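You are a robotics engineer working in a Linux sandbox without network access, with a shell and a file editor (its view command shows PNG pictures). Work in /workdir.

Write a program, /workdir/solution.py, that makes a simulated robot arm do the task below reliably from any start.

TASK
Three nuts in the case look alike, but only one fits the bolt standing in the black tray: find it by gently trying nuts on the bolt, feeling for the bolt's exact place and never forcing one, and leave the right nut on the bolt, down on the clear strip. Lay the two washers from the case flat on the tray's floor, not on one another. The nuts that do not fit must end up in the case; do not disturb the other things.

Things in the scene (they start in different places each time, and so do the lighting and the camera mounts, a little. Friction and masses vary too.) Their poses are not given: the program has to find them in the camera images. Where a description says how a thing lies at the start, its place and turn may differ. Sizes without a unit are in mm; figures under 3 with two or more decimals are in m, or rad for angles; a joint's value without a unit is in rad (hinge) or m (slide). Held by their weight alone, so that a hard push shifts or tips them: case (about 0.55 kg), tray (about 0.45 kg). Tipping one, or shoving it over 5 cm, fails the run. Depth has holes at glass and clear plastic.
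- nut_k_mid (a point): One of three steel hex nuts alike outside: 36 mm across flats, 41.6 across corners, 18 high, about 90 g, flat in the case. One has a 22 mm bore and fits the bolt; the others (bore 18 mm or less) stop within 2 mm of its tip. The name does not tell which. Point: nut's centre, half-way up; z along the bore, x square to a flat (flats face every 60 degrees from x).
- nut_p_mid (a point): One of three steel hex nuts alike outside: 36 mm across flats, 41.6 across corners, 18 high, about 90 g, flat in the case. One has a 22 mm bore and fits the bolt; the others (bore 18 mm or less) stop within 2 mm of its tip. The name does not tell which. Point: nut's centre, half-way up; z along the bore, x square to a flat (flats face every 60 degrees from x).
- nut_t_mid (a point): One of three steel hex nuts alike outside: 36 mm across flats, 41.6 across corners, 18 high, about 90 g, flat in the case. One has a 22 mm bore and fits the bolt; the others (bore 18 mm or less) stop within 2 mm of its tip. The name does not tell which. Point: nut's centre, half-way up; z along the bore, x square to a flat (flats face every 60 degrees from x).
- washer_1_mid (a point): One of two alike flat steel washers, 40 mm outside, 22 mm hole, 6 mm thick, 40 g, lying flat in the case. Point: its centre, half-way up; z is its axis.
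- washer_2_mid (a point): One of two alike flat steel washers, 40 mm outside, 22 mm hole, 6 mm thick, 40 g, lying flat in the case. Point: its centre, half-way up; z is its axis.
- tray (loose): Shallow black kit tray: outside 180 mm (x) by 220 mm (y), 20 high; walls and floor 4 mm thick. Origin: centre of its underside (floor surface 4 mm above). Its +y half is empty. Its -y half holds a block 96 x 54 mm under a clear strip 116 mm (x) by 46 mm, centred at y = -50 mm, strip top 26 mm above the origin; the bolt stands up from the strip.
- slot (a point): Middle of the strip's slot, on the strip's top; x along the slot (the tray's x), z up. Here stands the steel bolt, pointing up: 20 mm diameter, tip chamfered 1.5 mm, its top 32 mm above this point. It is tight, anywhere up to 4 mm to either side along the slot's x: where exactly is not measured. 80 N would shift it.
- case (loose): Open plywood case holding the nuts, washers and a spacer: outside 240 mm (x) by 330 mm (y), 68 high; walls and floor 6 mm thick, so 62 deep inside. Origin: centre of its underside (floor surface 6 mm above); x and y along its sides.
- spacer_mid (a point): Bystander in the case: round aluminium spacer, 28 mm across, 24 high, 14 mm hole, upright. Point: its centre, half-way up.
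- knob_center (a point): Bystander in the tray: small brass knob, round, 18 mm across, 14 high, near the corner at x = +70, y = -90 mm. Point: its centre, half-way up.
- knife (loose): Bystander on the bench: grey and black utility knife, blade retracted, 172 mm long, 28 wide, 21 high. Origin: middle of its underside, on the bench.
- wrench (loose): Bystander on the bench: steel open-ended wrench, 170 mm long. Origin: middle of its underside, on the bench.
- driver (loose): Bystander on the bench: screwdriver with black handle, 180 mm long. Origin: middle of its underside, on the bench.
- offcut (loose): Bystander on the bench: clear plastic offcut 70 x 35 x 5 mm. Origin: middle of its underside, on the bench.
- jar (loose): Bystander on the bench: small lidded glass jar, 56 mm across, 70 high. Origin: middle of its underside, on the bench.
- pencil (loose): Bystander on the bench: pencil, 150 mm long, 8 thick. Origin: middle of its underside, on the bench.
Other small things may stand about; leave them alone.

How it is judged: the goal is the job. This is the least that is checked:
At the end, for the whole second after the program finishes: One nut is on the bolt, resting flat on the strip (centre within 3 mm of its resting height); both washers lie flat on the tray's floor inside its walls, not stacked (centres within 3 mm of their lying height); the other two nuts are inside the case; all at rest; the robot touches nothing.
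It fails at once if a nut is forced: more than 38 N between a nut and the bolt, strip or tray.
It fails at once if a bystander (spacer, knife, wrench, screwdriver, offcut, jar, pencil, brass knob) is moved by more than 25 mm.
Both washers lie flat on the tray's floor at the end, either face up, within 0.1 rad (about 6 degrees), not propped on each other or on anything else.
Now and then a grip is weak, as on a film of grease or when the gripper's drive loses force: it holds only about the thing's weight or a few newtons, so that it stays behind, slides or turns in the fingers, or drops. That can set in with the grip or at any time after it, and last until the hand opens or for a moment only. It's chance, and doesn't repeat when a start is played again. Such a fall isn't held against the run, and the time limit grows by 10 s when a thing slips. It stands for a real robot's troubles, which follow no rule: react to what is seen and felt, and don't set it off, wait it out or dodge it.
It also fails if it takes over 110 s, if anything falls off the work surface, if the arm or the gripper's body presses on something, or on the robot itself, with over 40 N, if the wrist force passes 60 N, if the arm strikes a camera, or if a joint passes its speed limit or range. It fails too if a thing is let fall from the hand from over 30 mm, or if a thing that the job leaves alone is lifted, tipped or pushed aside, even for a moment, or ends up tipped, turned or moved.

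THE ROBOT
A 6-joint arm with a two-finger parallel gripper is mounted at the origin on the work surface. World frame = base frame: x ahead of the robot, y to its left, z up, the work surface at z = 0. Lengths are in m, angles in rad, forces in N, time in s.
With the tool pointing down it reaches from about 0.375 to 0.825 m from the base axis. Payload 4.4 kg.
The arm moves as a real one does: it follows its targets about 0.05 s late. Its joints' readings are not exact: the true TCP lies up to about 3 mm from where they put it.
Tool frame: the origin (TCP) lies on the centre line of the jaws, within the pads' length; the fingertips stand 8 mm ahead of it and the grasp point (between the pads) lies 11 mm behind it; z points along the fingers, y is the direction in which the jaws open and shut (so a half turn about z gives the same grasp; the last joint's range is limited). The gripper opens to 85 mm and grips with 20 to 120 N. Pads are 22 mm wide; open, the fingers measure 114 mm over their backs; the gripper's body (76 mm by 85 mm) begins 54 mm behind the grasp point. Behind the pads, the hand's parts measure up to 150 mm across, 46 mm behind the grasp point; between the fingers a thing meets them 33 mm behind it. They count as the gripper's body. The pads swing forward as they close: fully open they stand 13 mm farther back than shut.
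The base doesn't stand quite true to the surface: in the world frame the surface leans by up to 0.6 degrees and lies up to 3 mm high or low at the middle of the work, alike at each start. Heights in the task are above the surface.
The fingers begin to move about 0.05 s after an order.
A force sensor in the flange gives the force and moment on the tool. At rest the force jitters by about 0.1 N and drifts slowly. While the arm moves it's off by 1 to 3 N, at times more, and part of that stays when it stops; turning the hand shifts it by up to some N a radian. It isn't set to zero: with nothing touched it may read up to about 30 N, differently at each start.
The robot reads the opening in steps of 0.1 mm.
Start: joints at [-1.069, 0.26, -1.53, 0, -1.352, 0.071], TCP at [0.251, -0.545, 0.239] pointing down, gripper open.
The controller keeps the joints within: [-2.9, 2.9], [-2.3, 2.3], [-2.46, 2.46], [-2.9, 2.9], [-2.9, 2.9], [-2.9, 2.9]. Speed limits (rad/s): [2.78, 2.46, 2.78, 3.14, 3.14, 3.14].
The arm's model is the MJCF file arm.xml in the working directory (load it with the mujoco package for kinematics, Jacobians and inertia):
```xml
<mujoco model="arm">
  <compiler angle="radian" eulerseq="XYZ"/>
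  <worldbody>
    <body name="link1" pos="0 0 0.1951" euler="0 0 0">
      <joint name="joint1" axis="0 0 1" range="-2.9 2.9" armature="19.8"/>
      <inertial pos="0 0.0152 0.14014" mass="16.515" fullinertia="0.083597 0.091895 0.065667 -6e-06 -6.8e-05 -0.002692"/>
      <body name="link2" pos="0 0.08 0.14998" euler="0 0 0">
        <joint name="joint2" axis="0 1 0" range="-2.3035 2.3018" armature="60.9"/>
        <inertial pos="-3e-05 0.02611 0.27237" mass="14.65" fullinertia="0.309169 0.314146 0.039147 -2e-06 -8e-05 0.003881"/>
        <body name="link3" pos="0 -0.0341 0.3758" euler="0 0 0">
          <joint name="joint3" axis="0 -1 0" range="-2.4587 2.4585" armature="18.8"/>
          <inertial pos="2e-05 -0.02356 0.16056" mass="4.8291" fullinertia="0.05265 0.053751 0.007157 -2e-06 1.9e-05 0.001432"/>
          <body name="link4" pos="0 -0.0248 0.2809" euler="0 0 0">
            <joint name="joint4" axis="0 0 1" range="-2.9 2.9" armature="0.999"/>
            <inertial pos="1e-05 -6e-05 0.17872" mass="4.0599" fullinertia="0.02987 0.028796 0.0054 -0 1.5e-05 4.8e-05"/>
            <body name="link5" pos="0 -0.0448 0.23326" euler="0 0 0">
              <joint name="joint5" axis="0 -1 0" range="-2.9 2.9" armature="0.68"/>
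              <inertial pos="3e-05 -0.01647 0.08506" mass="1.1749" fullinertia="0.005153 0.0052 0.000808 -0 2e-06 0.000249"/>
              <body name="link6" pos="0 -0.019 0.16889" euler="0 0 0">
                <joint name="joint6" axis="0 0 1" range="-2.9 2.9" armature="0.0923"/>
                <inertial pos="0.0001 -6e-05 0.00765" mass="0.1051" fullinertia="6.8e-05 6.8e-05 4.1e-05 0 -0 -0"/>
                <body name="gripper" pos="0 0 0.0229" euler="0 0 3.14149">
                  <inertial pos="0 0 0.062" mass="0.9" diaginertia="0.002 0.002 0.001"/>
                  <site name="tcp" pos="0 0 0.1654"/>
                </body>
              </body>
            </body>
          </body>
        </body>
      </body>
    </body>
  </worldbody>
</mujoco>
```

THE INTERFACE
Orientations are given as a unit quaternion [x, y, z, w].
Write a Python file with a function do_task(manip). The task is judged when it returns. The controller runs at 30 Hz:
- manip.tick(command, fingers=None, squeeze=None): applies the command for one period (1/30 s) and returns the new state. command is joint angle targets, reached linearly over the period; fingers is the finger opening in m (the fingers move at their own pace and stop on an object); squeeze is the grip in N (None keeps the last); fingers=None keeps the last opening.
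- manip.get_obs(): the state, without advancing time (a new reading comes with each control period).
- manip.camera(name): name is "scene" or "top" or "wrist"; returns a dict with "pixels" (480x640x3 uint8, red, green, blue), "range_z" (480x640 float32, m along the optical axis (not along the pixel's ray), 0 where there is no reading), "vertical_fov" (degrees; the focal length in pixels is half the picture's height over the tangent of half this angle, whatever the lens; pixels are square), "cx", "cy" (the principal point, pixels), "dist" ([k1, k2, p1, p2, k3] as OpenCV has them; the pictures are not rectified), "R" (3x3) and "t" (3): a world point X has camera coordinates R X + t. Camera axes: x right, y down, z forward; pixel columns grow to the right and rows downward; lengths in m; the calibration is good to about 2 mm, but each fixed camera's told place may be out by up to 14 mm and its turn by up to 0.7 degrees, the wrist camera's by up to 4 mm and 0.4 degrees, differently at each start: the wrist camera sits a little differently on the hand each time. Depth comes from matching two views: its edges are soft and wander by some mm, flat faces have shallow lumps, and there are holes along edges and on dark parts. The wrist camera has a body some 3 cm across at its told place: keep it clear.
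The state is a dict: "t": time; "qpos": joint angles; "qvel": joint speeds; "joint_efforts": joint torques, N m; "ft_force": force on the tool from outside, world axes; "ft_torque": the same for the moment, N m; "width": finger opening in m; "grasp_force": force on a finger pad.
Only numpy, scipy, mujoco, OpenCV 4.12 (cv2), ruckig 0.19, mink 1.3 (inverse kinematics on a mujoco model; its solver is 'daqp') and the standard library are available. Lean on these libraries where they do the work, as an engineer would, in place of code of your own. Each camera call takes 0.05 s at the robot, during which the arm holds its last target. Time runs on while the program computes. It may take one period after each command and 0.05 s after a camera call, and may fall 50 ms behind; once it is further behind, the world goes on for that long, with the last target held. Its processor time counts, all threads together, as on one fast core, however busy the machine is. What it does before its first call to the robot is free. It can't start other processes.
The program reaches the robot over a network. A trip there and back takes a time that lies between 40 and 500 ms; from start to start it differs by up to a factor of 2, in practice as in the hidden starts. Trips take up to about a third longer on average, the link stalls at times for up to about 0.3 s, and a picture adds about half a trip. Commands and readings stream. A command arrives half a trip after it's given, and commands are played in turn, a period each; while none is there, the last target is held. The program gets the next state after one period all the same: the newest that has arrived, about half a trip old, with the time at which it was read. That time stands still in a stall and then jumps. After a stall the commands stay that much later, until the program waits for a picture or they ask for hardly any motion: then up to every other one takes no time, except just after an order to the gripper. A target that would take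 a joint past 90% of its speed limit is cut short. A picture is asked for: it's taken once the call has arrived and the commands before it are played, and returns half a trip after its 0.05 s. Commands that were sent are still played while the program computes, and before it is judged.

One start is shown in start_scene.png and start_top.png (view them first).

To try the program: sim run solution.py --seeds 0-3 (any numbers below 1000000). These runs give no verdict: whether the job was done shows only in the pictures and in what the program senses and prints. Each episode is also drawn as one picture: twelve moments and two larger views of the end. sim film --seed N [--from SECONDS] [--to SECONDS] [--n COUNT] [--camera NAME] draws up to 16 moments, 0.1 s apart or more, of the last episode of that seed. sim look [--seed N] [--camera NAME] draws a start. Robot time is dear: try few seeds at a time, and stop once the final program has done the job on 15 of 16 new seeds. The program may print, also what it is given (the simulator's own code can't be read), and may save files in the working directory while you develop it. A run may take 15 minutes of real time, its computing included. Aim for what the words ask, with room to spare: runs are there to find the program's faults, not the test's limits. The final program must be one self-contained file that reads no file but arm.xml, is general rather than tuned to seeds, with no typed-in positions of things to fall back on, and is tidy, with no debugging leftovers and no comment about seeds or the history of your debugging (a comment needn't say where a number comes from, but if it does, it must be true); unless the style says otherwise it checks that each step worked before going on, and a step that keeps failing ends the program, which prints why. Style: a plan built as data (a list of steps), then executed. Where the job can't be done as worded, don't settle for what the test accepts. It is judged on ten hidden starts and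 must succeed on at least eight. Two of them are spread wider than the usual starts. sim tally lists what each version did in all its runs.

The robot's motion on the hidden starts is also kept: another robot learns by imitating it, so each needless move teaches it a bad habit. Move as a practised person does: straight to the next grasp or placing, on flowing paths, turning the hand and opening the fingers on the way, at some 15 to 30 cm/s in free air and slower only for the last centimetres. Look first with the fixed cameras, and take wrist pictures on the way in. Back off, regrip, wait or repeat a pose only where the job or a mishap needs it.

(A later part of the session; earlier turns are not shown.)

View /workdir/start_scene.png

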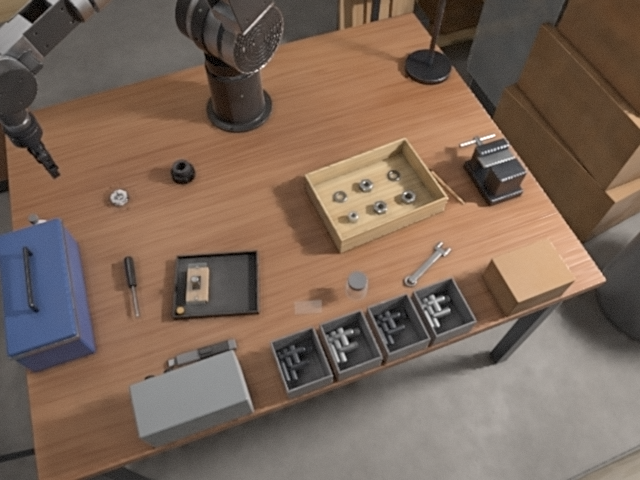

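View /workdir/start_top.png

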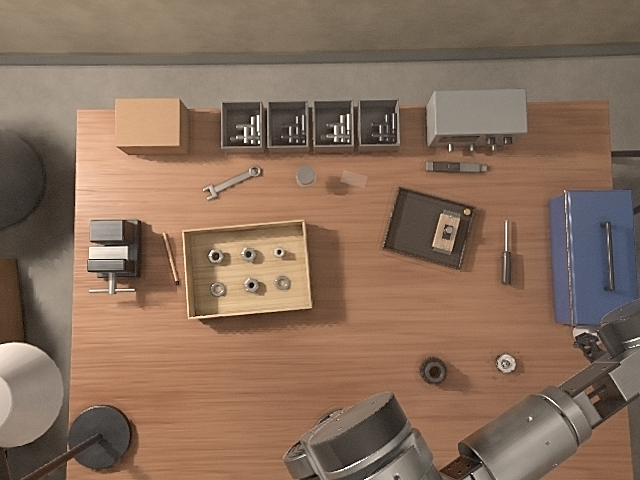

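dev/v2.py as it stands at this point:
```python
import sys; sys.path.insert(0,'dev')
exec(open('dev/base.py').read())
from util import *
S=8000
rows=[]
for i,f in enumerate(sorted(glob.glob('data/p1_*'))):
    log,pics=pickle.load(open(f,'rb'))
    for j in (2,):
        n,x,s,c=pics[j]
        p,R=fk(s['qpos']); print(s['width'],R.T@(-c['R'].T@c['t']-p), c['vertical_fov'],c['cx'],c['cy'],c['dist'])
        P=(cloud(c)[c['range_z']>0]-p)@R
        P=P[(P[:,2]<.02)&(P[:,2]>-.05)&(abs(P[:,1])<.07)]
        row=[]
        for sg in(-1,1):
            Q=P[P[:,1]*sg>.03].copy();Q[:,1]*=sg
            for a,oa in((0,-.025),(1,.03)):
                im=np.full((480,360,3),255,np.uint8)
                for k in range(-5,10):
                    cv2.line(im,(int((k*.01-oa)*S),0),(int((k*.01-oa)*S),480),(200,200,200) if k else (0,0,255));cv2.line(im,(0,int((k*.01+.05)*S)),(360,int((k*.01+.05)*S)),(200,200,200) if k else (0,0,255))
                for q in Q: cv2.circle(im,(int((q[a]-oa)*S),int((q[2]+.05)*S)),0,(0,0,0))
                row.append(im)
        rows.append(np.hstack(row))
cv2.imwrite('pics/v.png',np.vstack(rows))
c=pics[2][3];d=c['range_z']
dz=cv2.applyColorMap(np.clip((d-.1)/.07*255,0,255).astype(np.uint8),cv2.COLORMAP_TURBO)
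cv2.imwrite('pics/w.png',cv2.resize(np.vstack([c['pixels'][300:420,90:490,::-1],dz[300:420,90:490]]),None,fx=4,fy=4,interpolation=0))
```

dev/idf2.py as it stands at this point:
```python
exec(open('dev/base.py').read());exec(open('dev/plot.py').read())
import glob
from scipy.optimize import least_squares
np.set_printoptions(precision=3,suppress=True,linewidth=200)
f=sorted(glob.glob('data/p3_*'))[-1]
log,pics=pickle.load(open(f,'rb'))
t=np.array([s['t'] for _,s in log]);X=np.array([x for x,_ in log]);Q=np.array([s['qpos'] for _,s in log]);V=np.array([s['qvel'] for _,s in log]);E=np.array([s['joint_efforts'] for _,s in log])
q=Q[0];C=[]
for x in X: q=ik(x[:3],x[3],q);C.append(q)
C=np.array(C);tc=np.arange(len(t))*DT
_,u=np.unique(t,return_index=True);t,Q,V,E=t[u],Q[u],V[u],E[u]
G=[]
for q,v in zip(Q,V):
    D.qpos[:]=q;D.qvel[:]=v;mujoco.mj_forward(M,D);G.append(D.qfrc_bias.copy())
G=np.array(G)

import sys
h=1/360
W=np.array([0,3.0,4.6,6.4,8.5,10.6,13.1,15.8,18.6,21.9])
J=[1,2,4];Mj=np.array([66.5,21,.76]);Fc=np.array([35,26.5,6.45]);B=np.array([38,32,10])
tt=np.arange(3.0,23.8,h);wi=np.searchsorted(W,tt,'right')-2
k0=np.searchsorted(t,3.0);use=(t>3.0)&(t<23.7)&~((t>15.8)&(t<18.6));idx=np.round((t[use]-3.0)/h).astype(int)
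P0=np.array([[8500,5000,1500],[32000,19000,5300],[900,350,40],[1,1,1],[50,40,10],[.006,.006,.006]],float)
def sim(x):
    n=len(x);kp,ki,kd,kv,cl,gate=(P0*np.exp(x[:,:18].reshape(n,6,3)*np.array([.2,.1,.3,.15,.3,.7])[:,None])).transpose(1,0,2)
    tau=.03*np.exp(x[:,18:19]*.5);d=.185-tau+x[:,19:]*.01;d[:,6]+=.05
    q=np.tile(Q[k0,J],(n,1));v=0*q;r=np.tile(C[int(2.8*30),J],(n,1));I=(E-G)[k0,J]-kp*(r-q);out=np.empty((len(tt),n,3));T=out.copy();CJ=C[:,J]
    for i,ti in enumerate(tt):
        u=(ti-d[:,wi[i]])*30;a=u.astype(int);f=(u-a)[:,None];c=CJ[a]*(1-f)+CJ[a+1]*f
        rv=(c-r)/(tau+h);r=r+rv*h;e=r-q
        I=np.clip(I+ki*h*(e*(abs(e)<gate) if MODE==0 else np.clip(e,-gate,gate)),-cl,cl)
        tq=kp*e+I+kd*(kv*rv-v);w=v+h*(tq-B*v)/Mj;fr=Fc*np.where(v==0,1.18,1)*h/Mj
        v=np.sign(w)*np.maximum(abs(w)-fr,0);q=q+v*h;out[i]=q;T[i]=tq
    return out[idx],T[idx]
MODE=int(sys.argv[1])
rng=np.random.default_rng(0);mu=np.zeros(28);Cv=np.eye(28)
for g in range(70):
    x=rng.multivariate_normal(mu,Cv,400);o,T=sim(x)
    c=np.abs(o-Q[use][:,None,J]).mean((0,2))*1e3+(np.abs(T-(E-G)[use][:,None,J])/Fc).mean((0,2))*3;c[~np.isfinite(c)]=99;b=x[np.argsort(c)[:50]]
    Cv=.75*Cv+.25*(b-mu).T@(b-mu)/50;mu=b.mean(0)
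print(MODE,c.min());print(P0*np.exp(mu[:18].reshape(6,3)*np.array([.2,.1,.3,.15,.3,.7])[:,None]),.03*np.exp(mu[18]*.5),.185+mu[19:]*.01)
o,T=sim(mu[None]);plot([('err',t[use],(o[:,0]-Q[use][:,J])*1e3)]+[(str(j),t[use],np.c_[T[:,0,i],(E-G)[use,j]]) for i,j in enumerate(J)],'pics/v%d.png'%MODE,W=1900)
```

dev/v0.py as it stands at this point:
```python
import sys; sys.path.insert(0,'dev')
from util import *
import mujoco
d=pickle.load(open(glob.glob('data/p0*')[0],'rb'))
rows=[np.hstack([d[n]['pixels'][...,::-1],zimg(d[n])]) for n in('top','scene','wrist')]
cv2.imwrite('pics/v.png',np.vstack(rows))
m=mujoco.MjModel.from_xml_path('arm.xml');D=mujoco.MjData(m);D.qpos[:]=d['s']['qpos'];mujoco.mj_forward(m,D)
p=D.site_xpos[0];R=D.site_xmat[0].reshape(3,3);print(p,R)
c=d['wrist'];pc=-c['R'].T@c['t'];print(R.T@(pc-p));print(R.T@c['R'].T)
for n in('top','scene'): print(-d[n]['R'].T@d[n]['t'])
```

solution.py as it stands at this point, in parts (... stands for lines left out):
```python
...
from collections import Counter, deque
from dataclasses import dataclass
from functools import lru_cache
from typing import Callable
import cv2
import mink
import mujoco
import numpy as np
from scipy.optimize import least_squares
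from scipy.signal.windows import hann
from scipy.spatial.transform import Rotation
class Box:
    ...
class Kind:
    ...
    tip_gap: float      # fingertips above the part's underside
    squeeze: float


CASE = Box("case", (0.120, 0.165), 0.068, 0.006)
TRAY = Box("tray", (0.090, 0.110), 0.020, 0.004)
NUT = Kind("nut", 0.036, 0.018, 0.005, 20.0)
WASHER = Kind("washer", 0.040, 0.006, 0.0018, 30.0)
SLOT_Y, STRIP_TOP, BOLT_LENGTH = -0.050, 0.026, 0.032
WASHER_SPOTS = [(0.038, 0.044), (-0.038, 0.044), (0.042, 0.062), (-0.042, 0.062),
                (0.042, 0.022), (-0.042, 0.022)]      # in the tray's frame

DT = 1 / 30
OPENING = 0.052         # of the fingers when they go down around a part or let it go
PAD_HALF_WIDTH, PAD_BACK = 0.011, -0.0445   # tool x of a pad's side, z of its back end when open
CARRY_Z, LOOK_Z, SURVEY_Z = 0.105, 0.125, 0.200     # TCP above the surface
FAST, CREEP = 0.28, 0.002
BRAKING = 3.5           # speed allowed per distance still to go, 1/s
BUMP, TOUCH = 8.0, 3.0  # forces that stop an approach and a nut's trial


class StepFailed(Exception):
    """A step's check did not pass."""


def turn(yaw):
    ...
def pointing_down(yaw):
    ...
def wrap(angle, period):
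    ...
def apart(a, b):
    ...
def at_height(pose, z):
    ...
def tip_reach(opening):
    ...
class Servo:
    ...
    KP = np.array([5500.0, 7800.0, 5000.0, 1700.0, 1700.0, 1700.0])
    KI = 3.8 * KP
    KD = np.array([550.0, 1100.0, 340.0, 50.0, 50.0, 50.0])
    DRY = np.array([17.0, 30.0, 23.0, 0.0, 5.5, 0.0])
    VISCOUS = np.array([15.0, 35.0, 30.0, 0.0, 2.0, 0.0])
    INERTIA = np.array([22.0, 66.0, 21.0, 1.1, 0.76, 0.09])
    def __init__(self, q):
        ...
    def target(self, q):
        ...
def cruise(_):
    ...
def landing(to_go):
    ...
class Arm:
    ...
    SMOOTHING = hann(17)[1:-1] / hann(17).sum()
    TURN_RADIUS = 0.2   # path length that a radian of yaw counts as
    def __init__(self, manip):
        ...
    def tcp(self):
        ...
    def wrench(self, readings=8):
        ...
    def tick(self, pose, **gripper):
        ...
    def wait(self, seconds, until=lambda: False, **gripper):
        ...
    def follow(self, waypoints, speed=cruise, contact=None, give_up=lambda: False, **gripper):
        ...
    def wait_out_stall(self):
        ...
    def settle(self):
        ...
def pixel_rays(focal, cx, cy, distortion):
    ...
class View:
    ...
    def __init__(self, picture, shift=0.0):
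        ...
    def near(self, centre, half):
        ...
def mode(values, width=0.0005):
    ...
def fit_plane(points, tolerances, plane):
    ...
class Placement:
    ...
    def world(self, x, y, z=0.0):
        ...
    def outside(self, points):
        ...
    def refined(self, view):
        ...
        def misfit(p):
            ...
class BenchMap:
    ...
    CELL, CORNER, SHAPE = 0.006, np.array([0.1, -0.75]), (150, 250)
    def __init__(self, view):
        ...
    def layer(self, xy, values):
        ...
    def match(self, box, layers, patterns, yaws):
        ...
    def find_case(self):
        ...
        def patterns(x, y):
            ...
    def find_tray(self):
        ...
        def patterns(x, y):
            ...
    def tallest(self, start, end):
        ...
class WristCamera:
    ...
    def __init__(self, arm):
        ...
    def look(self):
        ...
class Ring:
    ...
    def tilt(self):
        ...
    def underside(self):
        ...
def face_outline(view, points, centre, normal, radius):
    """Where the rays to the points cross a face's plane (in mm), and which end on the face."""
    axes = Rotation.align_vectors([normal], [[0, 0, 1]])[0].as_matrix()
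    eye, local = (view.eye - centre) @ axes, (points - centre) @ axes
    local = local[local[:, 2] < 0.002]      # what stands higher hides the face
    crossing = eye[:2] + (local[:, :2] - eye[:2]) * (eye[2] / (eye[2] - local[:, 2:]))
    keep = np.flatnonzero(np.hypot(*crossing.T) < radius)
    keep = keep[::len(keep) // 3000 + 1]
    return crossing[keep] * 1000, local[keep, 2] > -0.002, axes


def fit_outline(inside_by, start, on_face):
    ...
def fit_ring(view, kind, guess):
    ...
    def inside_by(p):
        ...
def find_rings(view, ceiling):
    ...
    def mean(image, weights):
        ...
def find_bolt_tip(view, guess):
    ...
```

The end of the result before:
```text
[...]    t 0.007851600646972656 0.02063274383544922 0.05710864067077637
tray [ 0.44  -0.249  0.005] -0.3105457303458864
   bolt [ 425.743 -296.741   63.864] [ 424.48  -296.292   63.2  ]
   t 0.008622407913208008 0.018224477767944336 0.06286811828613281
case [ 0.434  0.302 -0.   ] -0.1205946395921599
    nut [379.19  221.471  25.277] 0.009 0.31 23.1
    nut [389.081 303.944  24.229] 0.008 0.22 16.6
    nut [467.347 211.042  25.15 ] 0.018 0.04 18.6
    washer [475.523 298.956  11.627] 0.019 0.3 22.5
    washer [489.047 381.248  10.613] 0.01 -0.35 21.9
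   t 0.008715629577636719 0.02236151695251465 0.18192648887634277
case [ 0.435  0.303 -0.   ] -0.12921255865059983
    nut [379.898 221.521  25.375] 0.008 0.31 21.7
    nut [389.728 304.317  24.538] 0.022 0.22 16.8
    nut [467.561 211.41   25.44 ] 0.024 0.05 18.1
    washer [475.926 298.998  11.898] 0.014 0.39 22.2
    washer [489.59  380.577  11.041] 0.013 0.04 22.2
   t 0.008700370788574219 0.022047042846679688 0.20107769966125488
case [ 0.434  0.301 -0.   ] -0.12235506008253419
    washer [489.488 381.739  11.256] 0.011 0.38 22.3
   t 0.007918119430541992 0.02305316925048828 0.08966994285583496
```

```bash
cd /workdir; sed -i 's|len(keep) // 3000 + 1|len(keep) // 1500 + 1|' solution.py; cat >> solution.py <<'E'


def nut_is_seated(view, bolt):
    """Whether a nut's upper face shows around the bolt at the height of one resting on the strip."""
    points = view.near(bolt, 0.02)
    band = points[(abs(apart(points, bolt) - 0.0145) < 0.002) & (points[:, 2] < bolt[2]), 2]
    return len(band) > 50 and np.mean(abs(band - bolt[2] + BOLT_LENGTH - NUT.thickness) < 0.002) > 0.7


def best_yaw(view, position, yaws, current):
    """The yaw that leaves the opened hand room at a position, with the least turning."""
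    points = view.near(position, 0.11)
    points = points[(points[:, 2] < view.tcp[2] - 0.02) & (apart(points, position) > 0.025)]
    above_tips = points[:, 2] - position[2] + tip_reach(OPENING)
    # Fingers, knuckles and body: from what height above the fingertips, and their half sizes.
    hand = [(0.001, (0.012, OPENING / 2 + 0.015)), (0.035, (0.019, 0.064)), (0.07, (0.04, 0.064))]
    obstacles = [(points[above_tips > height, :2][::2] - position[:2], half) for height, half in hand]

    def merit(yaw):
        gaps = np.concatenate([(abs(xy @ turn(yaw)) - half).max(axis=1) for xy, half in obstacles])
        room = np.partition(gaps, 8)[8] if len(gaps) > 8 else 1.0
        return min(room, 0.010) - 0.004 * abs(yaw - current)

    bearing = np.arctan2(position[1], position[0])
    return max((yaw for yaw in yaws if abs(yaw - bearing) < 2.4), key=merit)


# ---------------------------------------------------------------- the job

@dataclass(eq=False)
class Part:
    """What is known of one nut or washer."""
    ring: Ring              # as last seen or put down
    view: View              # the picture that shows its surroundings
    home: np.ndarray        # its upper face's place in the case at the start
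    known: bool = True      # False after a mishap, until it is seen again
    misfit: bool = False

    @property
    def kind(self):
        return self.ring.kind


class Job:
    """The state of the work, and the actions that the plan's steps call."""

    def __init__(self, manip):
        self.manip, self.arm = manip, Arm(manip)
        self.fixed_cameras = deque(["top", "scene"])
        self.survey_heights = deque(SURVEY_Z + np.array([0, 0.05, 0.1]))
        self.bench = self.wrist = self.case = self.tray = self.bolt = None
        self.parts, self.held, self.seated = [], None, None

    # What remains to be done

    def washer_to_lay(self):
        left = [part for part in self.parts if part.kind is WASHER
                and not (part.known and self.flat_in_tray(part.ring))]
        return min(left, key=lambda part: (part.known, apart(part.ring.top, self.arm.pose)), default=None)

    def nut_to_fetch(self):
        """A nut that has gone astray, else the untried one whose bore looks widest."""
        nuts = [part for part in self.parts if part.kind is NUT and part is not self.seated]
        strays = [nut for nut in nuts if not nut.known or self.case.outside(nut.ring.top) > -CASE.wall]
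        untried = [] if self.seated else [nut for nut in nuts if not nut.misfit]
        return max(strays or untried, key=lambda nut: nut.ring.bore, default=None)

    def holds(self, kind):
        return self.held is not None and self.held.kind is kind

    def flat_in_tray(self, ring):
        return (self.tray.outside(ring.top) < -TRAY.wall and ring.tilt < 0.06
                and abs(ring.top[2] - self.tray.origin[2] - TRAY.wall - ring.kind.thickness) < 0.0025)

    # Moving

    def dropped(self):
        return self.held is not None and self.arm.state["width"] < self.held.kind.width - 0.006

    def check_grip(self):
        """If the part has left the fingers, note where, and fail the step."""
        if self.dropped():
            part = self.held
            part.ring.top = np.r_[self.arm.tcp()[0][:2], part.ring.top[2]]
            self.let_go(known=False)
            raise StepFailed(f"the {part.kind.name} slipped from the fingers")

    def go(self, goal, **options):
        """Up, across and down to a pose in one motion."""
        start = self.arm.pose
        clear = max(CARRY_Z, self.bench.tallest(start, goal) + 0.04) + self.case.origin[2]
        corners = []
        if apart(start, goal) > 0.004 or abs(start[3] - goal[3]) > 0.05:
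            corners = [at_height(end, clear) for end in (start, goal) if end[2] < clear]
        outcome = self.arm.follow([*corners, goal], give_up=self.dropped, **options)
        self.check_grip()
        return outcome

    def look_at(self, place, height, back=0.03, yaw=None, **gripper):
        """Take a wrist picture with the hand held back, so that the place shows before the fingers."""
        yaw = self.arm.pose[3] if yaw is None else yaw
        xy = place[:2] - turn(yaw)[:, 0] * back
        xy *= np.clip(np.linalg.norm(xy), 0.34, 0.82) / np.linalg.norm(xy)
        self.go(np.r_[xy, self.case.origin[2] + height, yaw], **gripper)
        return self.wrist.look()

    def let_go(self, known=True):
        self.arm.wait(0.17, fingers=OPENING)
        self.held.known, self.held = known, None

    def ring_in_hand(self, view):
        """The held part as the wrist camera sees it, or None."""
        kind = self.held.kind
        ahead = tip_reach(kind.width) + kind.tip_gap - kind.thickness
        for x, z in ((0, 0), (0.007, 0), (-0.007, 0), (0, -0.02)):
            fit = fit_ring(view, kind, view.tcp + view.tool @ [x, 0, ahead + z])
            if fit:
                return fit[0]
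        return None

    def put_down(self, view, spot, surroundings):
        """Lower the held part, as it sits in the hand in the view, onto a spot on a floor."""
        part, kind, yaw = self.held, self.held.kind, self.arm.pose[3]
        ring = self.ring_in_hand(view)
        hang = view.tcp[2] - ring.underside if ring else tip_reach(kind.width) + kind.width / 2
        position = spot + [0, 0, max(hang, tip_reach(kind.width)) + 0.001]
        new_yaw = best_yaw(surroundings, position, yaw + np.radians(np.arange(-90, 91, 15)), yaw)
        if ring:
            position[:2] -= turn(new_yaw - yaw) @ (ring.top - view.tcp)[:2]
        outcome = self.go(np.r_[position, new_yaw], speed=landing, contact=BUMP)
        if outcome == "contact" and self.arm.tcp()[0][2] > position[2] + 0.02:
            raise StepFailed(f"something is in the way of the {kind.name}")
        part.ring = Ring(kind, spot + [0, 0, kind.thickness], np.array([0, 0, 1.0]),
                         ring.flat_yaw + new_yaw - yaw if ring else 0.0, part.ring.bore)
        part.view = surroundings
        self.let_go()

    # Keeping track of things

    def update_tray(self, view):
        self.tray = self.tray.refined(view)
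        if self.bolt is None:
            self.bolt = self.tray.world(0, SLOT_Y, STRIP_TOP + BOLT_LENGTH)

    def update_parts(self, view):
        """Match the rings in a view to the parts: first those still in place, then the missing."""
        rings = find_rings(view, view.tcp[2] - 0.02)
        loose = [part for part in self.parts if part not in (self.held, self.seated)]
        seen = []
        for in_place in (True, False):
            for part in loose:
                alike = [ring for ring in rings if ring.kind is part.kind]
                ring = min(alike, key=lambda ring: apart(ring.top, part.ring.top), default=None)
                if ring and part.known == in_place and (not in_place or apart(ring.top, part.ring.top) < 0.025):
                    rings = [other for other in rings if other is not ring]
                    part.ring, part.view, part.known = ring, view, True
                    seen.append(part)
        return seen

    def find_again(self, part):
        """Look for a part where it was lost, then over the places where it may have rolled."""
        lost_at = part.ring.top
        places = [self.tray.origin, self.case.origin, (self.tray.origin + self.case.origin) / 2]
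        places.sort(key=lambda place: apart(place, lost_at))
        for place, height in [(lost_at, LOOK_Z + 0.03), (lost_at, 0.3), *((p, 0.25) for p in places)]:
            view = self.look_at(place, height, back=0.04, fingers=OPENING)
            if part.kind is NUT and not self.seated and self.bolt is not None and nut_is_seated(view, self.bolt):
                self.seated, part.known = part, True
            self.update_parts(view)
            if part.known:
                return
        raise StepFailed(f"the lost {part.kind.name} is nowhere to be seen")

    # Steps

    def survey_bench(self):
        camera = self.fixed_cameras[0]
        self.fixed_cameras.rotate()
        self.bench = BenchMap(View(self.manip.camera(camera)))
        self.case, self.tray = self.bench.find_case(), self.bench.find_tray()
        self.wrist = WristCamera(self.arm)

    def survey_case(self):
        view = self.look_at(self.case.origin, self.survey_heights[0], 0.04, self.case.yaw, fingers=OPENING)
        self.survey_heights.rotate(-1)
        self.case = self.case.refined(view)
        rings = [ring for ring in find_rings(view, self.case.origin[2] + 0.04)
                 if self.case.outside(ring.top) < 0]
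        if Counter(ring.kind for ring in rings) != {NUT: 3, WASHER: 2}:
            raise StepFailed(f"the case shows {[ring.kind.name for ring in rings]}")
        self.parts = [Part(ring, view, ring.top) for ring in rings]

    def pick(self, choose):
        """Grip the part that choose() names; one that turns up in its right place is left there."""
        while (part := choose(self)) and not part.known:
            self.find_again(part)
        if part is None:
            return
        ring, kind, arm = part.ring, part.kind, self.arm
        middle = ring.top - ring.normal * kind.thickness / 2
        tips = max(ring.underside + kind.tip_gap, middle[2] - kind.thickness / 2)
        position = np.r_[middle[:2], tips + tip_reach(kind.width)]
        if ring.tilt > 0.15:    # leaning: take it by its level diameter
            yaws = np.arctan2(ring.normal[1], ring.normal[0]) + np.pi * np.arange(-1, 2)
        elif kind is NUT:
            yaws = ring.flat_yaw + np.pi / 2 + np.pi / 3 * np.arange(-5, 3)
        else:
            yaws = arm.pose[3] + np.radians(np.arange(-90, 91, 10))
        goal = np.r_[position, best_yaw(part.view, position, yaws, arm.pose[3])]
        part.known = False
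        if self.go(goal, speed=landing, contact=BUMP, fingers=OPENING) == "contact":
            if arm.tcp()[0][2] > goal[2] + 0.003:
                raise StepFailed(f"a finger met something on the way to the {kind.name}")
            arm.follow([arm.pose + [0, 0, 0.0015, 0]])
        arm.settle()
        self.held = part
        gripped = arm.wait(1.2, fingers=kind.width - 0.012, squeeze=kind.squeeze,
                           until=lambda: arm.state["grasp_force"] > 0.6 * kind.squeeze)
        if not gripped or self.dropped():
            self.let_go(known=False)
            raise StepFailed(f"no firm grip on the {kind.name}")

    def lay_washer(self):
        view = self.look_at(self.tray.world(0, 0.03), LOOK_Z)
        self.update_tray(view)
        self.update_parts(view)
        others = [part.ring.top for part in self.parts if part is not self.held]
        spot = max((self.tray.world(x, y, TRAY.wall) for x, y in WASHER_SPOTS),
                   key=lambda spot: min(apart(others, spot).min(), 0.065))
        self.put_down(view, spot, view)

    def try_nut(self):
        """Slide the held nut down the bolt; where it stops at the tip, feel for the bolt's place."""
        arm, nut = self.arm, self.held
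        view = self.look_at(self.bolt, LOOK_Z - 0.005, back=0.024)
        self.bolt = find_bolt_tip(view, self.bolt)
        ring = self.ring_in_hand(view)
        if ring is None or ring.tilt > 0.07:
            self.return_nut()
            nut.known = False
            raise StepFailed("the nut had turned in the fingers")
        on_tip = np.r_[self.bolt + [0, 0, NUT.thickness] - (ring.top - view.tcp), arm.pose[3]]
        slide = BOLT_LENGTH - 0.001

        def speed(to_go):
            """Creep while the nut's underside passes the bolt's tip."""
            from_tip = abs(to_go - slide + 0.0008) - 0.0017
            return min(CREEP + BRAKING * max(from_tip, 0), 0.004 + BRAKING * to_go, FAST)

        lead_in, last_side = 0.025, np.zeros(2)
        for _ in range(5):
            outcome = arm.follow([on_tip + [0, 0, lead_in, 0], on_tip - [0, 0, slide, 0]],
                                 speed, TOUCH, self.dropped)
            self.check_grip()
            if outcome == "arrived" or arm.tcp()[0][2] < on_tip[2] - slide + 0.003:
                break
            side = self.feel_contact()
            lead_in = 0.002
            arm.follow([at_height(arm.pose, on_tip[2] + lead_in)])
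            if np.linalg.norm(side) < 0.004 or side @ last_side < 0:
                nut.misfit = True
                return
            on_tip[:2] += 0.0012 * side / np.linalg.norm(side)
            last_side = side
        else:
            nut.misfit = True
            return
        if not nut_is_seated(self.wrist.look(), self.bolt):
            raise StepFailed("the nut slid in the fingers instead of down the bolt")
        self.seated = nut
        self.let_go()

    def feel_contact(self):
        """Where the bolt bears on the nut's underside, from the hand's axis."""
        self.arm.wait(0.3)
        wrench = self.arm.wrench(5) - self.arm.tare
        force, moment = wrench[:3], wrench[3:]
        moment = moment + np.cross([0, 0, 0.177], force)
        return np.array([-moment[1], moment[0]]) / max(force[2], TOUCH)

    def return_nut(self):
        nut = self.held
        view = self.look_at(nut.home, LOOK_Z - 0.01)
        self.put_down(view, nut.home - [0, 0, NUT.thickness], view)

    def inspect(self):
        """Rise clear and check the tray: both washers flat on its floor, a nut down on the bolt."""
        view = self.look_at(self.tray.world(0, -0.02), LOOK_Z + 0.03, back=0.035)
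        self.update_tray(view)
        seen = self.update_parts(view)
        for part in self.parts:
            if part.kind is WASHER and part not in seen:
                part.known = False
        if self.seated and not nut_is_seated(view, self.bolt):
            self.seated.known, self.seated = False, None
        if self.washer_to_lay():
            raise StepFailed("a washer is not lying flat in the tray")
        if not self.seated:
            for part in self.parts:
                part.misfit = False
            raise StepFailed("no nut is down on the bolt")
        if self.nut_to_fetch():
            raise StepFailed("a nut that does not fit is outside the case")


# ---------------------------------------------------------------- the plan

@dataclass(frozen=True)
class Step:
    name: str
    action: Callable
    needed: Callable = lambda job: True
    retry_from: str = None      # the step to resume at if this one fails; by default itself
    attempts: int = 4


def washer_steps(which):
    pick = f"pick the {which} washer"
    return [
        Step(pick, lambda job: job.pick(Job.washer_to_lay),
             needed=lambda job: not job.held and job.washer_to_lay()),
        Step(f"lay the {which} washer in the tray", Job.lay_washer,
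             needed=lambda job: job.holds(WASHER), retry_from=pick),
    ]


def nut_steps(which):
    pick = f"pick the {which} nut"
    return [
        Step(pick, lambda job: job.pick(Job.nut_to_fetch),
             needed=lambda job: not job.held and job.nut_to_fetch()),
        Step(f"try the {which} nut on the bolt", Job.try_nut,
             needed=lambda job: job.holds(NUT) and not job.held.misfit and not job.seated, retry_from=pick),
        Step(f"put the {which} nut back in the case", Job.return_nut,
             needed=lambda job: job.holds(NUT), retry_from=pick),
    ]


PLAN = [
    Step("find the case and the tray", Job.survey_bench),
    Step("find the parts in the case", Job.survey_case),
    *washer_steps("first"),
    *washer_steps("second"),
    *nut_steps("first"),
    *nut_steps("second"),
    *nut_steps("third"),
    Step("inspect the tray", Job.inspect, retry_from="pick the first washer", attempts=3),
]


def execute(plan, job):
    """Run the steps that are needed, in order; a step that keeps failing ends the job."""
    names = [step.name for step in plan]
    failures, index = Counter(), 0
    while index < len(plan):
        step = plan[index]
        index += 1
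        if not step.needed(job):
            continue
        try:
            step.action(job)
            print(f"{job.arm.state['t']:5.1f} s  done: {step.name}")
        except StepFailed as reason:
            print(f"{job.arm.state['t']:5.1f} s  failed: {step.name}: {reason}")
            failures[step.name] += 1
            if failures[step.name] >= step.attempts:
                print(f"Giving up: could not {step.name}: {reason}")
                return
            index = names.index(step.retry_from or step.name)
    print("The job is done.")


def do_task(manip):
    execute(PLAN, Job(manip))
E
cat > dev/rec.py <<'E'

# ---- development recorder
import pickle, time, traceback
np.set_printoptions(precision=2,suppress=True,linewidth=200)
class Rec:
    def __init__(s,m): s.m=m;s.log=[];s.pics=[];s.job=None;s.s0=m.get_obs()
    def get_obs(s): return s.m.get_obs()
    def tick(s,q,**k):
        st=s.m.tick(q,**k);s.log.append((s.job.arm.pose.copy(),st,k,np.array(q)));return st
    def camera(s,n):
        c=s.m.camera(n);s.pics.append((n,len(s.log),s.m.get_obs(),c));return c
def main(job): execute(PLAN,job)
def do_task(m):
    r=Rec(m);r.job=Job(r)
    try: main(r.job)
    except BaseException: traceback.print_exc()
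    f='data/r_%d.pkl'%(time.time()*1000);pickle.dump((r.log,r.pics),open(f,'wb'));print(f)
E
cat > dev/contact.py <<'E'
def main(job):
    a=job.arm
    job.survey_bench();job.survey_case();print('cam err',job.wrist.error*1e3)
    w=job.washer_to_lay().ring
    n=max([p for p in job.parts if p.kind is NUT],key=lambda p:p.ring.bore)
    # fingertip touchdown beside the washer
    g=np.r_[w.top[:2],w.underside+tip_reach(OPENING)-.003,a.pose[3]]
    o=job.go(g,speed=lambda d:min(FAST,.0015+BRAKING*max(0,d-.006)),contact=3);a.wait(.3)
    print('touch',o,'tip above est floor mm',(a.tcp()[0][2]-tip_reach(OPENING)-w.underside)*1e3,'floor by case',(job.case.origin[2]+.006-w.underside)*1e3,a.wrench(4)-a.tare)
    a.follow([a.pose+[0,0,.005,0]])
    if not NUTS: return
    job.bolt=job.tray.world(0,SLOT_Y,.058)
    job.pick(Job.nut_to_fetch)
    v=job.look_at(job.bolt,.14);job.update_tray(v);job.bolt=job.tray.world(0,SLOT_Y,.058)
    v=job.look_at(job.bolt,.12,back=.024);job.bolt=find_bolt_tip(v,job.bolt);r=job.ring_in_hand(v);print('held',(r.top-v.tcp)@v.tool*1e3,r.tilt,r.bore)
    T=np.r_[job.bolt+[0,0,.018]-(r.top-v.tcp),a.pose[3]];up=.025
    for off in [(4,0),(0,-3),(-2,0),(0,2),(1.3,0),(0,0)]:
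        t=T+[off[0]*1e-3,off[1]*1e-3,0,0];i=len(job.manip.log)
        o=a.follow([t+[0,0,up,0],t-[0,0,.004,0]],lambda d:min(FAST,CREEP+BRAKING*max(0,d-.005)),TOUCH);up=.003
        s=job.feel_contact();print(off,o,round(a.state['t'],1),(a.tcp()[0]-T[:3])*1e3,a.wrench(5)-a.tare,s*1e3)
        a.follow([at_height(a.pose,T[2]+.003)])
    r=job.ring_in_hand(v:=job.wrist.look());print('held',(r.top-v.tcp)@v.tool*1e3,r.tilt,r.bore)
NUTS=True
E
cat solution.py dev/rec.py dev/contact.py > dev/probe4.py; sim run dev/probe4.py --seeds 2
cat > dev/pl.py <<'E'
import sys,glob,pickle
exec(open('dev/base.py').read());exec(open('dev/plot.py').read())
f=sys.argv[1] if sys.argv[1].endswith('pkl') else sorted(glob.glob('data/r_*'))[int(sys.argv[1])]
log,pics=pickle.load(open(f,'rb'));a,b=map(float,sys.argv[2:4]) if len(sys.argv)>2 else (0,999)
log=[l for l in log if a<=l[1]['t']<=b]
t=np.array([l[1]['t'] for l in log]);X=np.array([l[0][:3] for l in log]);P=np.array([fk(l[1]['qpos'])[0] for l in log]);F=np.array([l[1]['ft_force'] for l in log])
V=np.array([np.linalg.norm(fk(l[1]['qpos']+l[1]['qvel']*1e-3)[0]-p)*1e3 for l,p in zip(log,P)])
k=7;e=np.r_[np.zeros((k,3)),P[k:]-X[:-k]]
plot([('z cmd, meas',t,np.c_[X[:,2],P[:,2]]*1e3),('err xyz (7 ticks, clipped)',t,np.clip(e*1e3,-5,5)),('speed',t,V),('F',t,F-np.median(F,0)),('width, grasp force',t,[[l[1]['width']*1e3,l[1]['grasp_force']] for l in log])],'pics/v.png',W=1900,H=260)
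E
python dev/pl.py -1
```

View /workdir/pics/v.png

```text
seed 2: ran (35.89 s, 0.47 s of it while the program computed)
  peaks (forces smoothed over 0.04 s; joint_speed as a share of its limit): {'wrist_N': 16.51, 'joint_speed': 0.44}
  printed:
    cam err [ 2.86 -0.99 -2.24]
    touch contact tip above est floor mm 0.04631003089642944 floor by case 0.5238108637468721 [-0.19  0.1   7.   -0.2   0.01  0.01]
    held [ 0.49 -0.01 -6.73] 0.01082047106843428 0.021622744360142544
    (4, 0) contact 18.8 [4.05 0.06 0.1 ] [ 0.82  0.1   8.93 -0.1  -0.07  0.01] [ -8.4  -13.54]
    (0, -3) contact 20.2 [-2.13 -1.44 -1.85] [ 0.42  0.6  -9.3   0.2  -0.15 -0.  ] [25.3  29.81]
    (-2, 0) arrived 24.6 [-2.02  0.35 -3.99] [ 0.09 -0.27  1.13 -0.03  0.01 -0.  ] [-10.28   7.3 ]
    (0, 2) contact 26.6 [-2.12  3.21 -1.92] [-1.01 -0.97  0.   -0.09  0.17  0.01] [ 1.65 25.51]
    (1.3, 0) contact 29.2 [ 2.26 -0.79  0.89] [0.29 0.42 1.41 0.13 0.11 0.01] [-55.22  19.54]
    (0, 0) arrived 33.7 [-0.07 -0.17 -4.  ] [-0.03  0.35  0.14  0.    0.01 -0.  ] [ -0.97 -20.4 ]
    held [ 0.48  0.02 -6.74] 0.011328638454516019 0.021203950580881294
    data/r_1799220955086.pkl
seed 2 drawn, picture: /workdir/pics/film_8_2.png
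1 run
```

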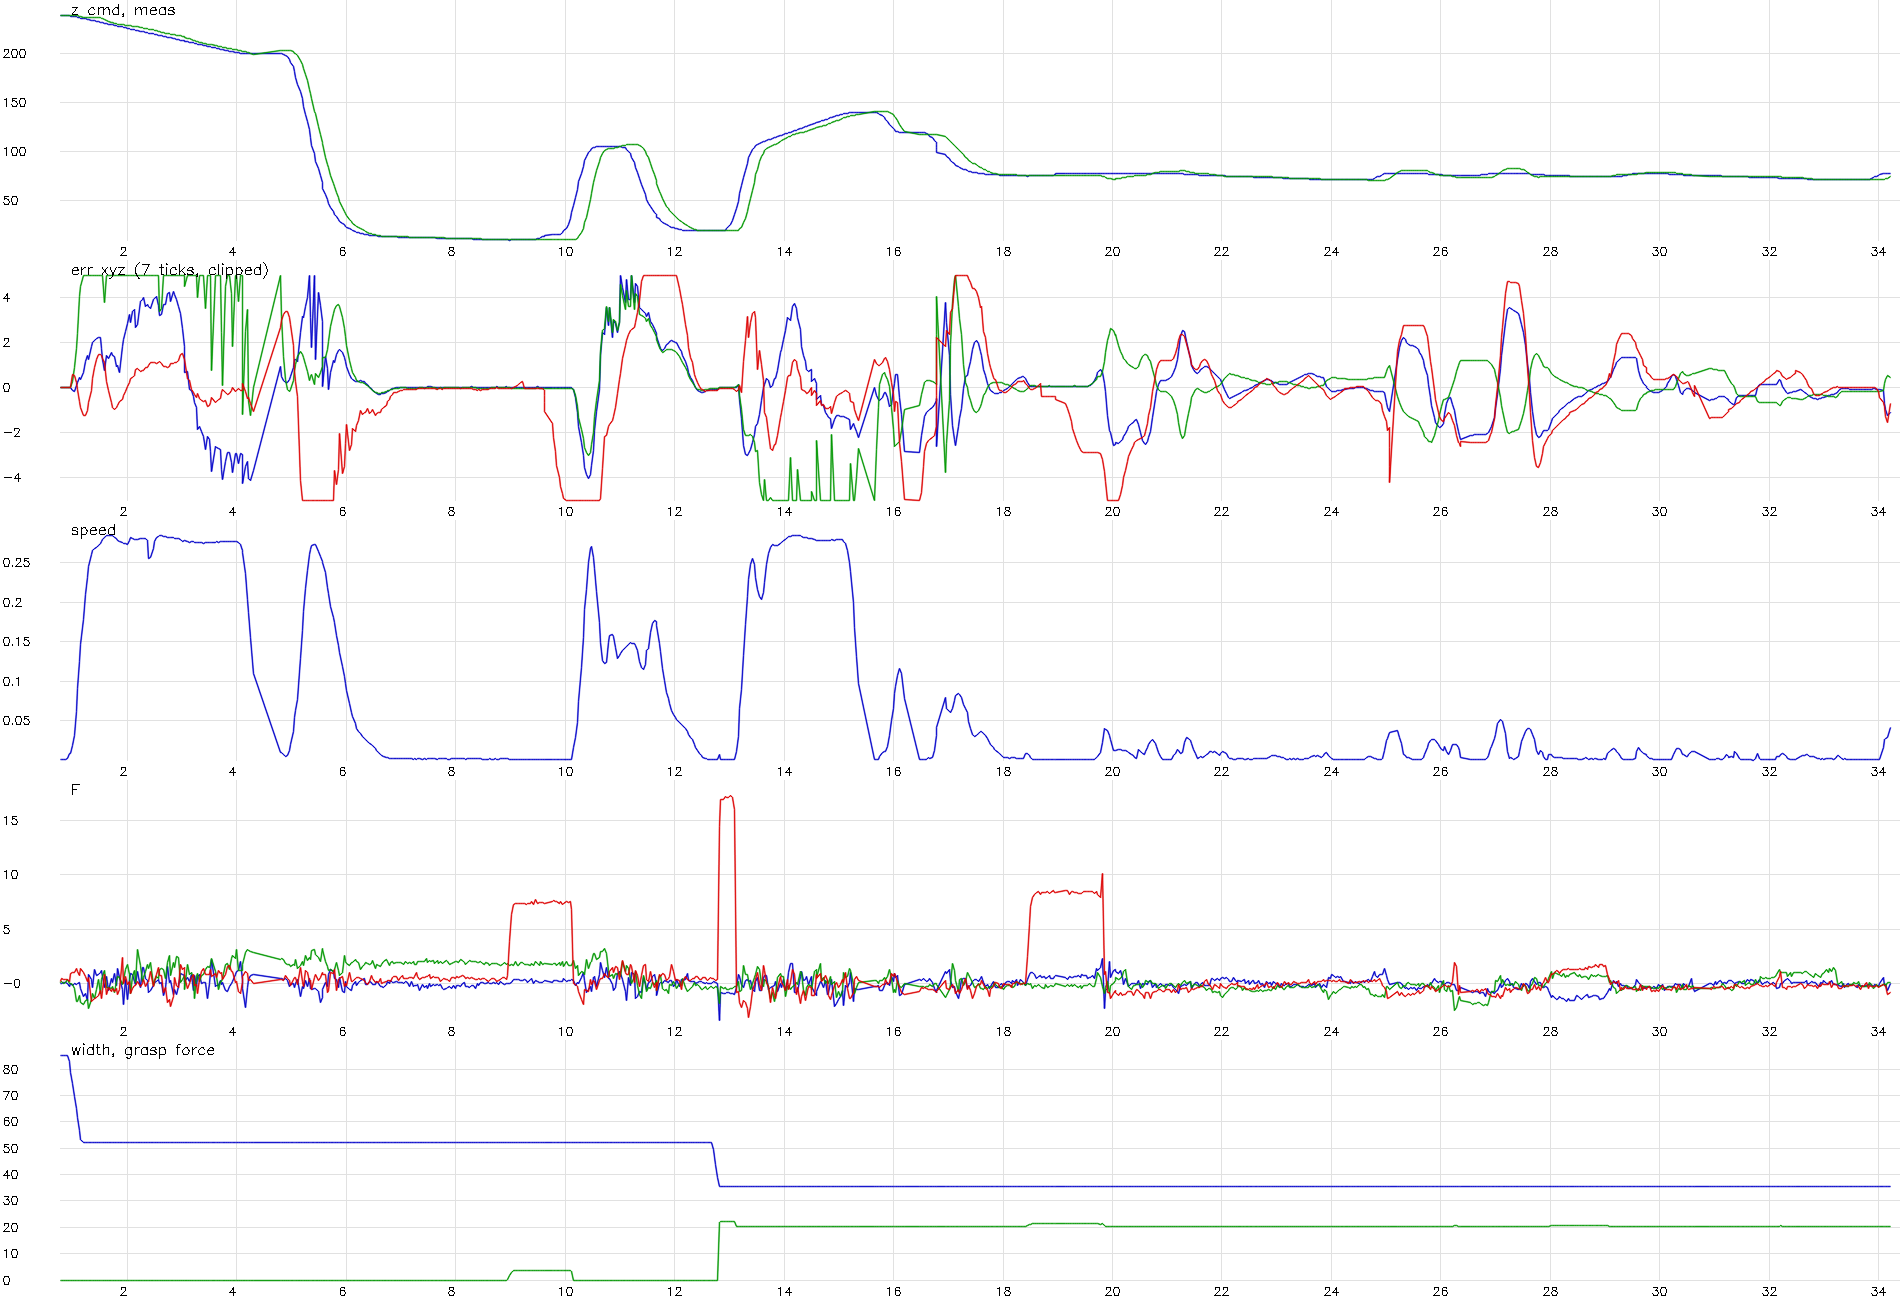

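```bash
cd /workdir; cat > dev/pj.py <<'E'
import sys,glob,pickle
exec(open('dev/base.py').read());exec(open('dev/plot.py').read())
f=sys.argv[1] if sys.argv[1].endswith('pkl') else sorted(glob.glob('data/r_*'))[int(sys.argv[1])]
log,pics=pickle.load(open(f,'rb'));a,b=map(float,sys.argv[2:4])
log=[l for l in log if a<=l[1]['t']<=b]
t=np.array([l[1]['t'] for l in log]);Q=np.array([l[1]['qpos'] for l in log]);U=np.array([l[3] for l in log]);C=np.array([ik(l[0][:3],l[0][3],l[3]) for l in log]);E=np.array([l[1]['joint_efforts'] for l in log])
G=[]
for q in Q: D.qpos[:]=q;D.qvel[:]=0;mujoco.mj_forward(M,D);G.append(D.qfrc_bias.copy())
plot([('j%d des, meas, sent'%(j+1),t,(np.c_[C[:,j],Q[:,j],U[:,j]]-C[0,j])*1e3) for j in(0,1,2,4)]+[('eff',t,(E-G)[:,[0,1,2,4]])],'pics/v.png',W=1900,H=260)
E
python dev/pj.py -1 18 31
```

View /workdir/pics/v.png

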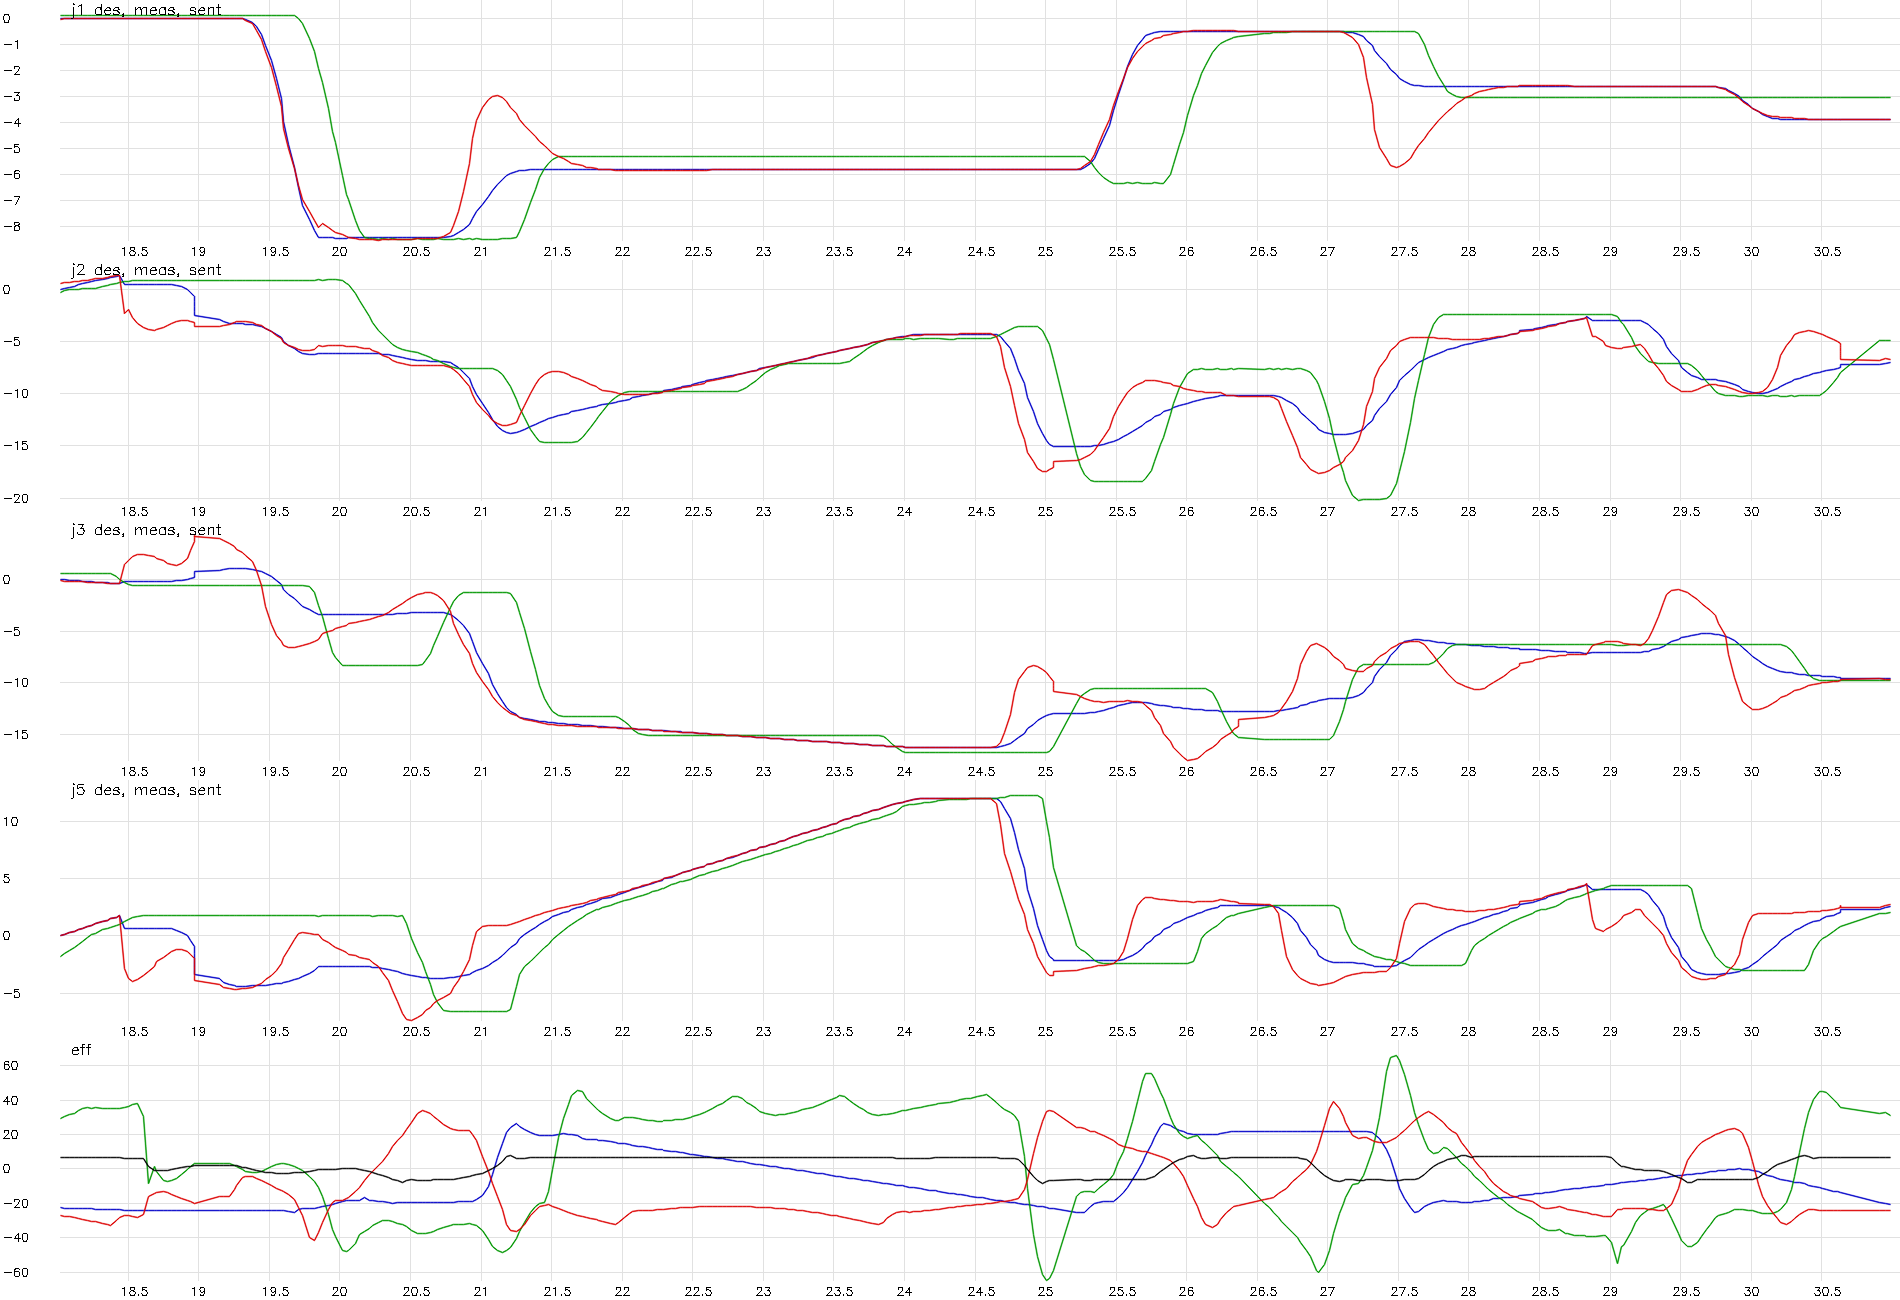

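```bash
cd /workdir; python - <<'E'
s=open('solution.py').read()
s=s.replace('BUMP, TOUCH = 8.0, 3.0 ','BUMP, TOUCH = 8.0, 6.0 ').replace('0.0018, 30.0','0.0018, 20.0')
s=s.replace('''BRAKING = 3.5 ''','''RUN_IN = 0.022          # straight run that the sticky joints need before a close fit
BRAKING = 3.5 ''')
s=s.replace('''            arm.follow([arm.pose + [0, 0, 0.0015, 0]])
''','''            goal[2] = arm.tcp()[0][2] + 0.003      # the floor is higher than it looked
            arm.follow([goal + [0, 0, RUN_IN, 0]])
            arm.follow([goal], landing)
''')
a=s.index("        lead_in, last_side =");b=s.index("        if not nut_is_seated(self.wrist.look()")
s=s[:a]+'''        last_side = np.zeros(2)
        for tries_left in (2, 1, 0):
            outcome = arm.follow([on_tip + [0, 0, RUN_IN, 0], on_tip - [0, 0, slide, 0]],
                                 speed, TOUCH, self.dropped)
            self.check_grip()
            if outcome == "arrived" or arm.tcp()[0][2] < on_tip[2] - slide + 0.003:
                break
            side = self.feel_contact()
            if not tries_left or np.linalg.norm(side) < 0.004 or side @ last_side < 0:
                nut.misfit = True
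                return
            on_tip[:2] += 0.002 * side / np.linalg.norm(side)
            last_side = side
            arm.follow([at_height(arm.pose, on_tip[2] + RUN_IN)])
'''+s[b:]
open('solution.py','w').write(s)
E
sed -i 's/NUTS=True/NUTS=False/' dev/contact.py; cat solution.py dev/rec.py dev/contact.py > dev/probe4.py; sim run dev/probe4.py --seeds 5-9 | grep -v drawn
```

```text
seed 5: ran (5.84 s, 0.15 s of it while the program computed)
  peaks (forces smoothed over 0.04 s; joint_speed as a share of its limit): {'wrist_N': 1.21, 'joint_speed': 0.33}
  printed:
    Traceback (most recent call last):
      File "/workdir/dev/probe4.py", line 902, in do_task
        try: main(r.job)
             ~~~~^^^^^^^
      File "/workdir/dev/probe4.py", line 907, in main
        job.survey_bench();job.survey_case();print('cam err',job.wrist.error*1e3)
                           ~~~~~~~~~~~~~~~^^
      File "/workdir/dev/probe4.py", line 701, in survey_case
        self.case = self.case.refined(view)
                    ~~~~~~~~~~~~~~~~~^^^^^^
      File "/workdir/dev/probe4.py", line 291, in refined
        raise StepFailed(f"the {box.name}'s rim is not where it was expected")
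    program.StepFailed: the case's rim is not where it was expected
    data/r_1799221021326.pkl
seed 6: ran (12.02 s, 0.35 s of it while the program computed)
  peaks (forces smoothed over 0.04 s; joint_speed as a share of its limit): {'wrist_N': 8.94, 'joint_speed': 0.27}
  printed:
    cam err [-0.24 -1.83  1.46]
    touch contact tip above est floor mm -1.1594879836075016 floor by case 0.3202492571941096 [-2.88 -0.18  8.77 -0.38  0.36 -0.04]
    data/r_1799221029572.pkl
seed 7: ran (10.25 s, 0.35 s of it while the program computed)
  peaks (forces smoothed over 0.04 s; joint_speed as a share of its limit): {'wrist_N': 7.95, 'joint_speed': 0.28}
  printed:
    cam err [-0.22  0.59 -0.54]
    touch contact tip above est floor mm -0.7265759440347498 floor by case 0.3898052310349221 [-1.66  0.83  8.76 -0.21  0.36 -0.05]
    data/r_1799221027802.pkl
seed 8: ran (12.02 s, 0.36 s of it while the program computed)
  peaks (forces smoothed over 0.04 s; joint_speed as a share of its limit): {'wrist_N': 13.3, 'joint_speed': 0.27}
  printed:
    cam err [ 0.53  1.01 -0.66]
    touch contact tip above est floor mm -1.4319386470324265 floor by case 0.22415461475448933 [-1.24 -0.91 14.04 -0.57  0.3  -0.05]
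    data/r_1799221029784.pkl
seed 9: ran (5.43 s, 0.17 s of it while the program computed)
  peaks (forces smoothed over 0.04 s; joint_speed as a share of its limit): {'wrist_N': 1.06, 'joint_speed': 0.31}
  printed:
    Traceback (most recent call last):
      File "/workdir/dev/probe4.py", line 902, in do_task
        try: main(r.job)
             ~~~~^^^^^^^
      File "/workdir/dev/probe4.py", line 907, in main
        job.survey_bench();job.survey_case();print('cam err',job.wrist.error*1e3)
                           ~~~~~~~~~~~~~~~^^
      File "/workdir/dev/probe4.py", line 701, in survey_case
        self.case = self.case.refined(view)
                    ~~~~~~~~~~~~~~~~~^^^^^^
      File "/workdir/dev/probe4.py", line 291, in refined
        raise StepFailed(f"the {box.name}'s rim is not where it was expected")
    program.StepFailed: the case's rim is not where it was expected
    data/r_1799221033156.pkl
5 run
```

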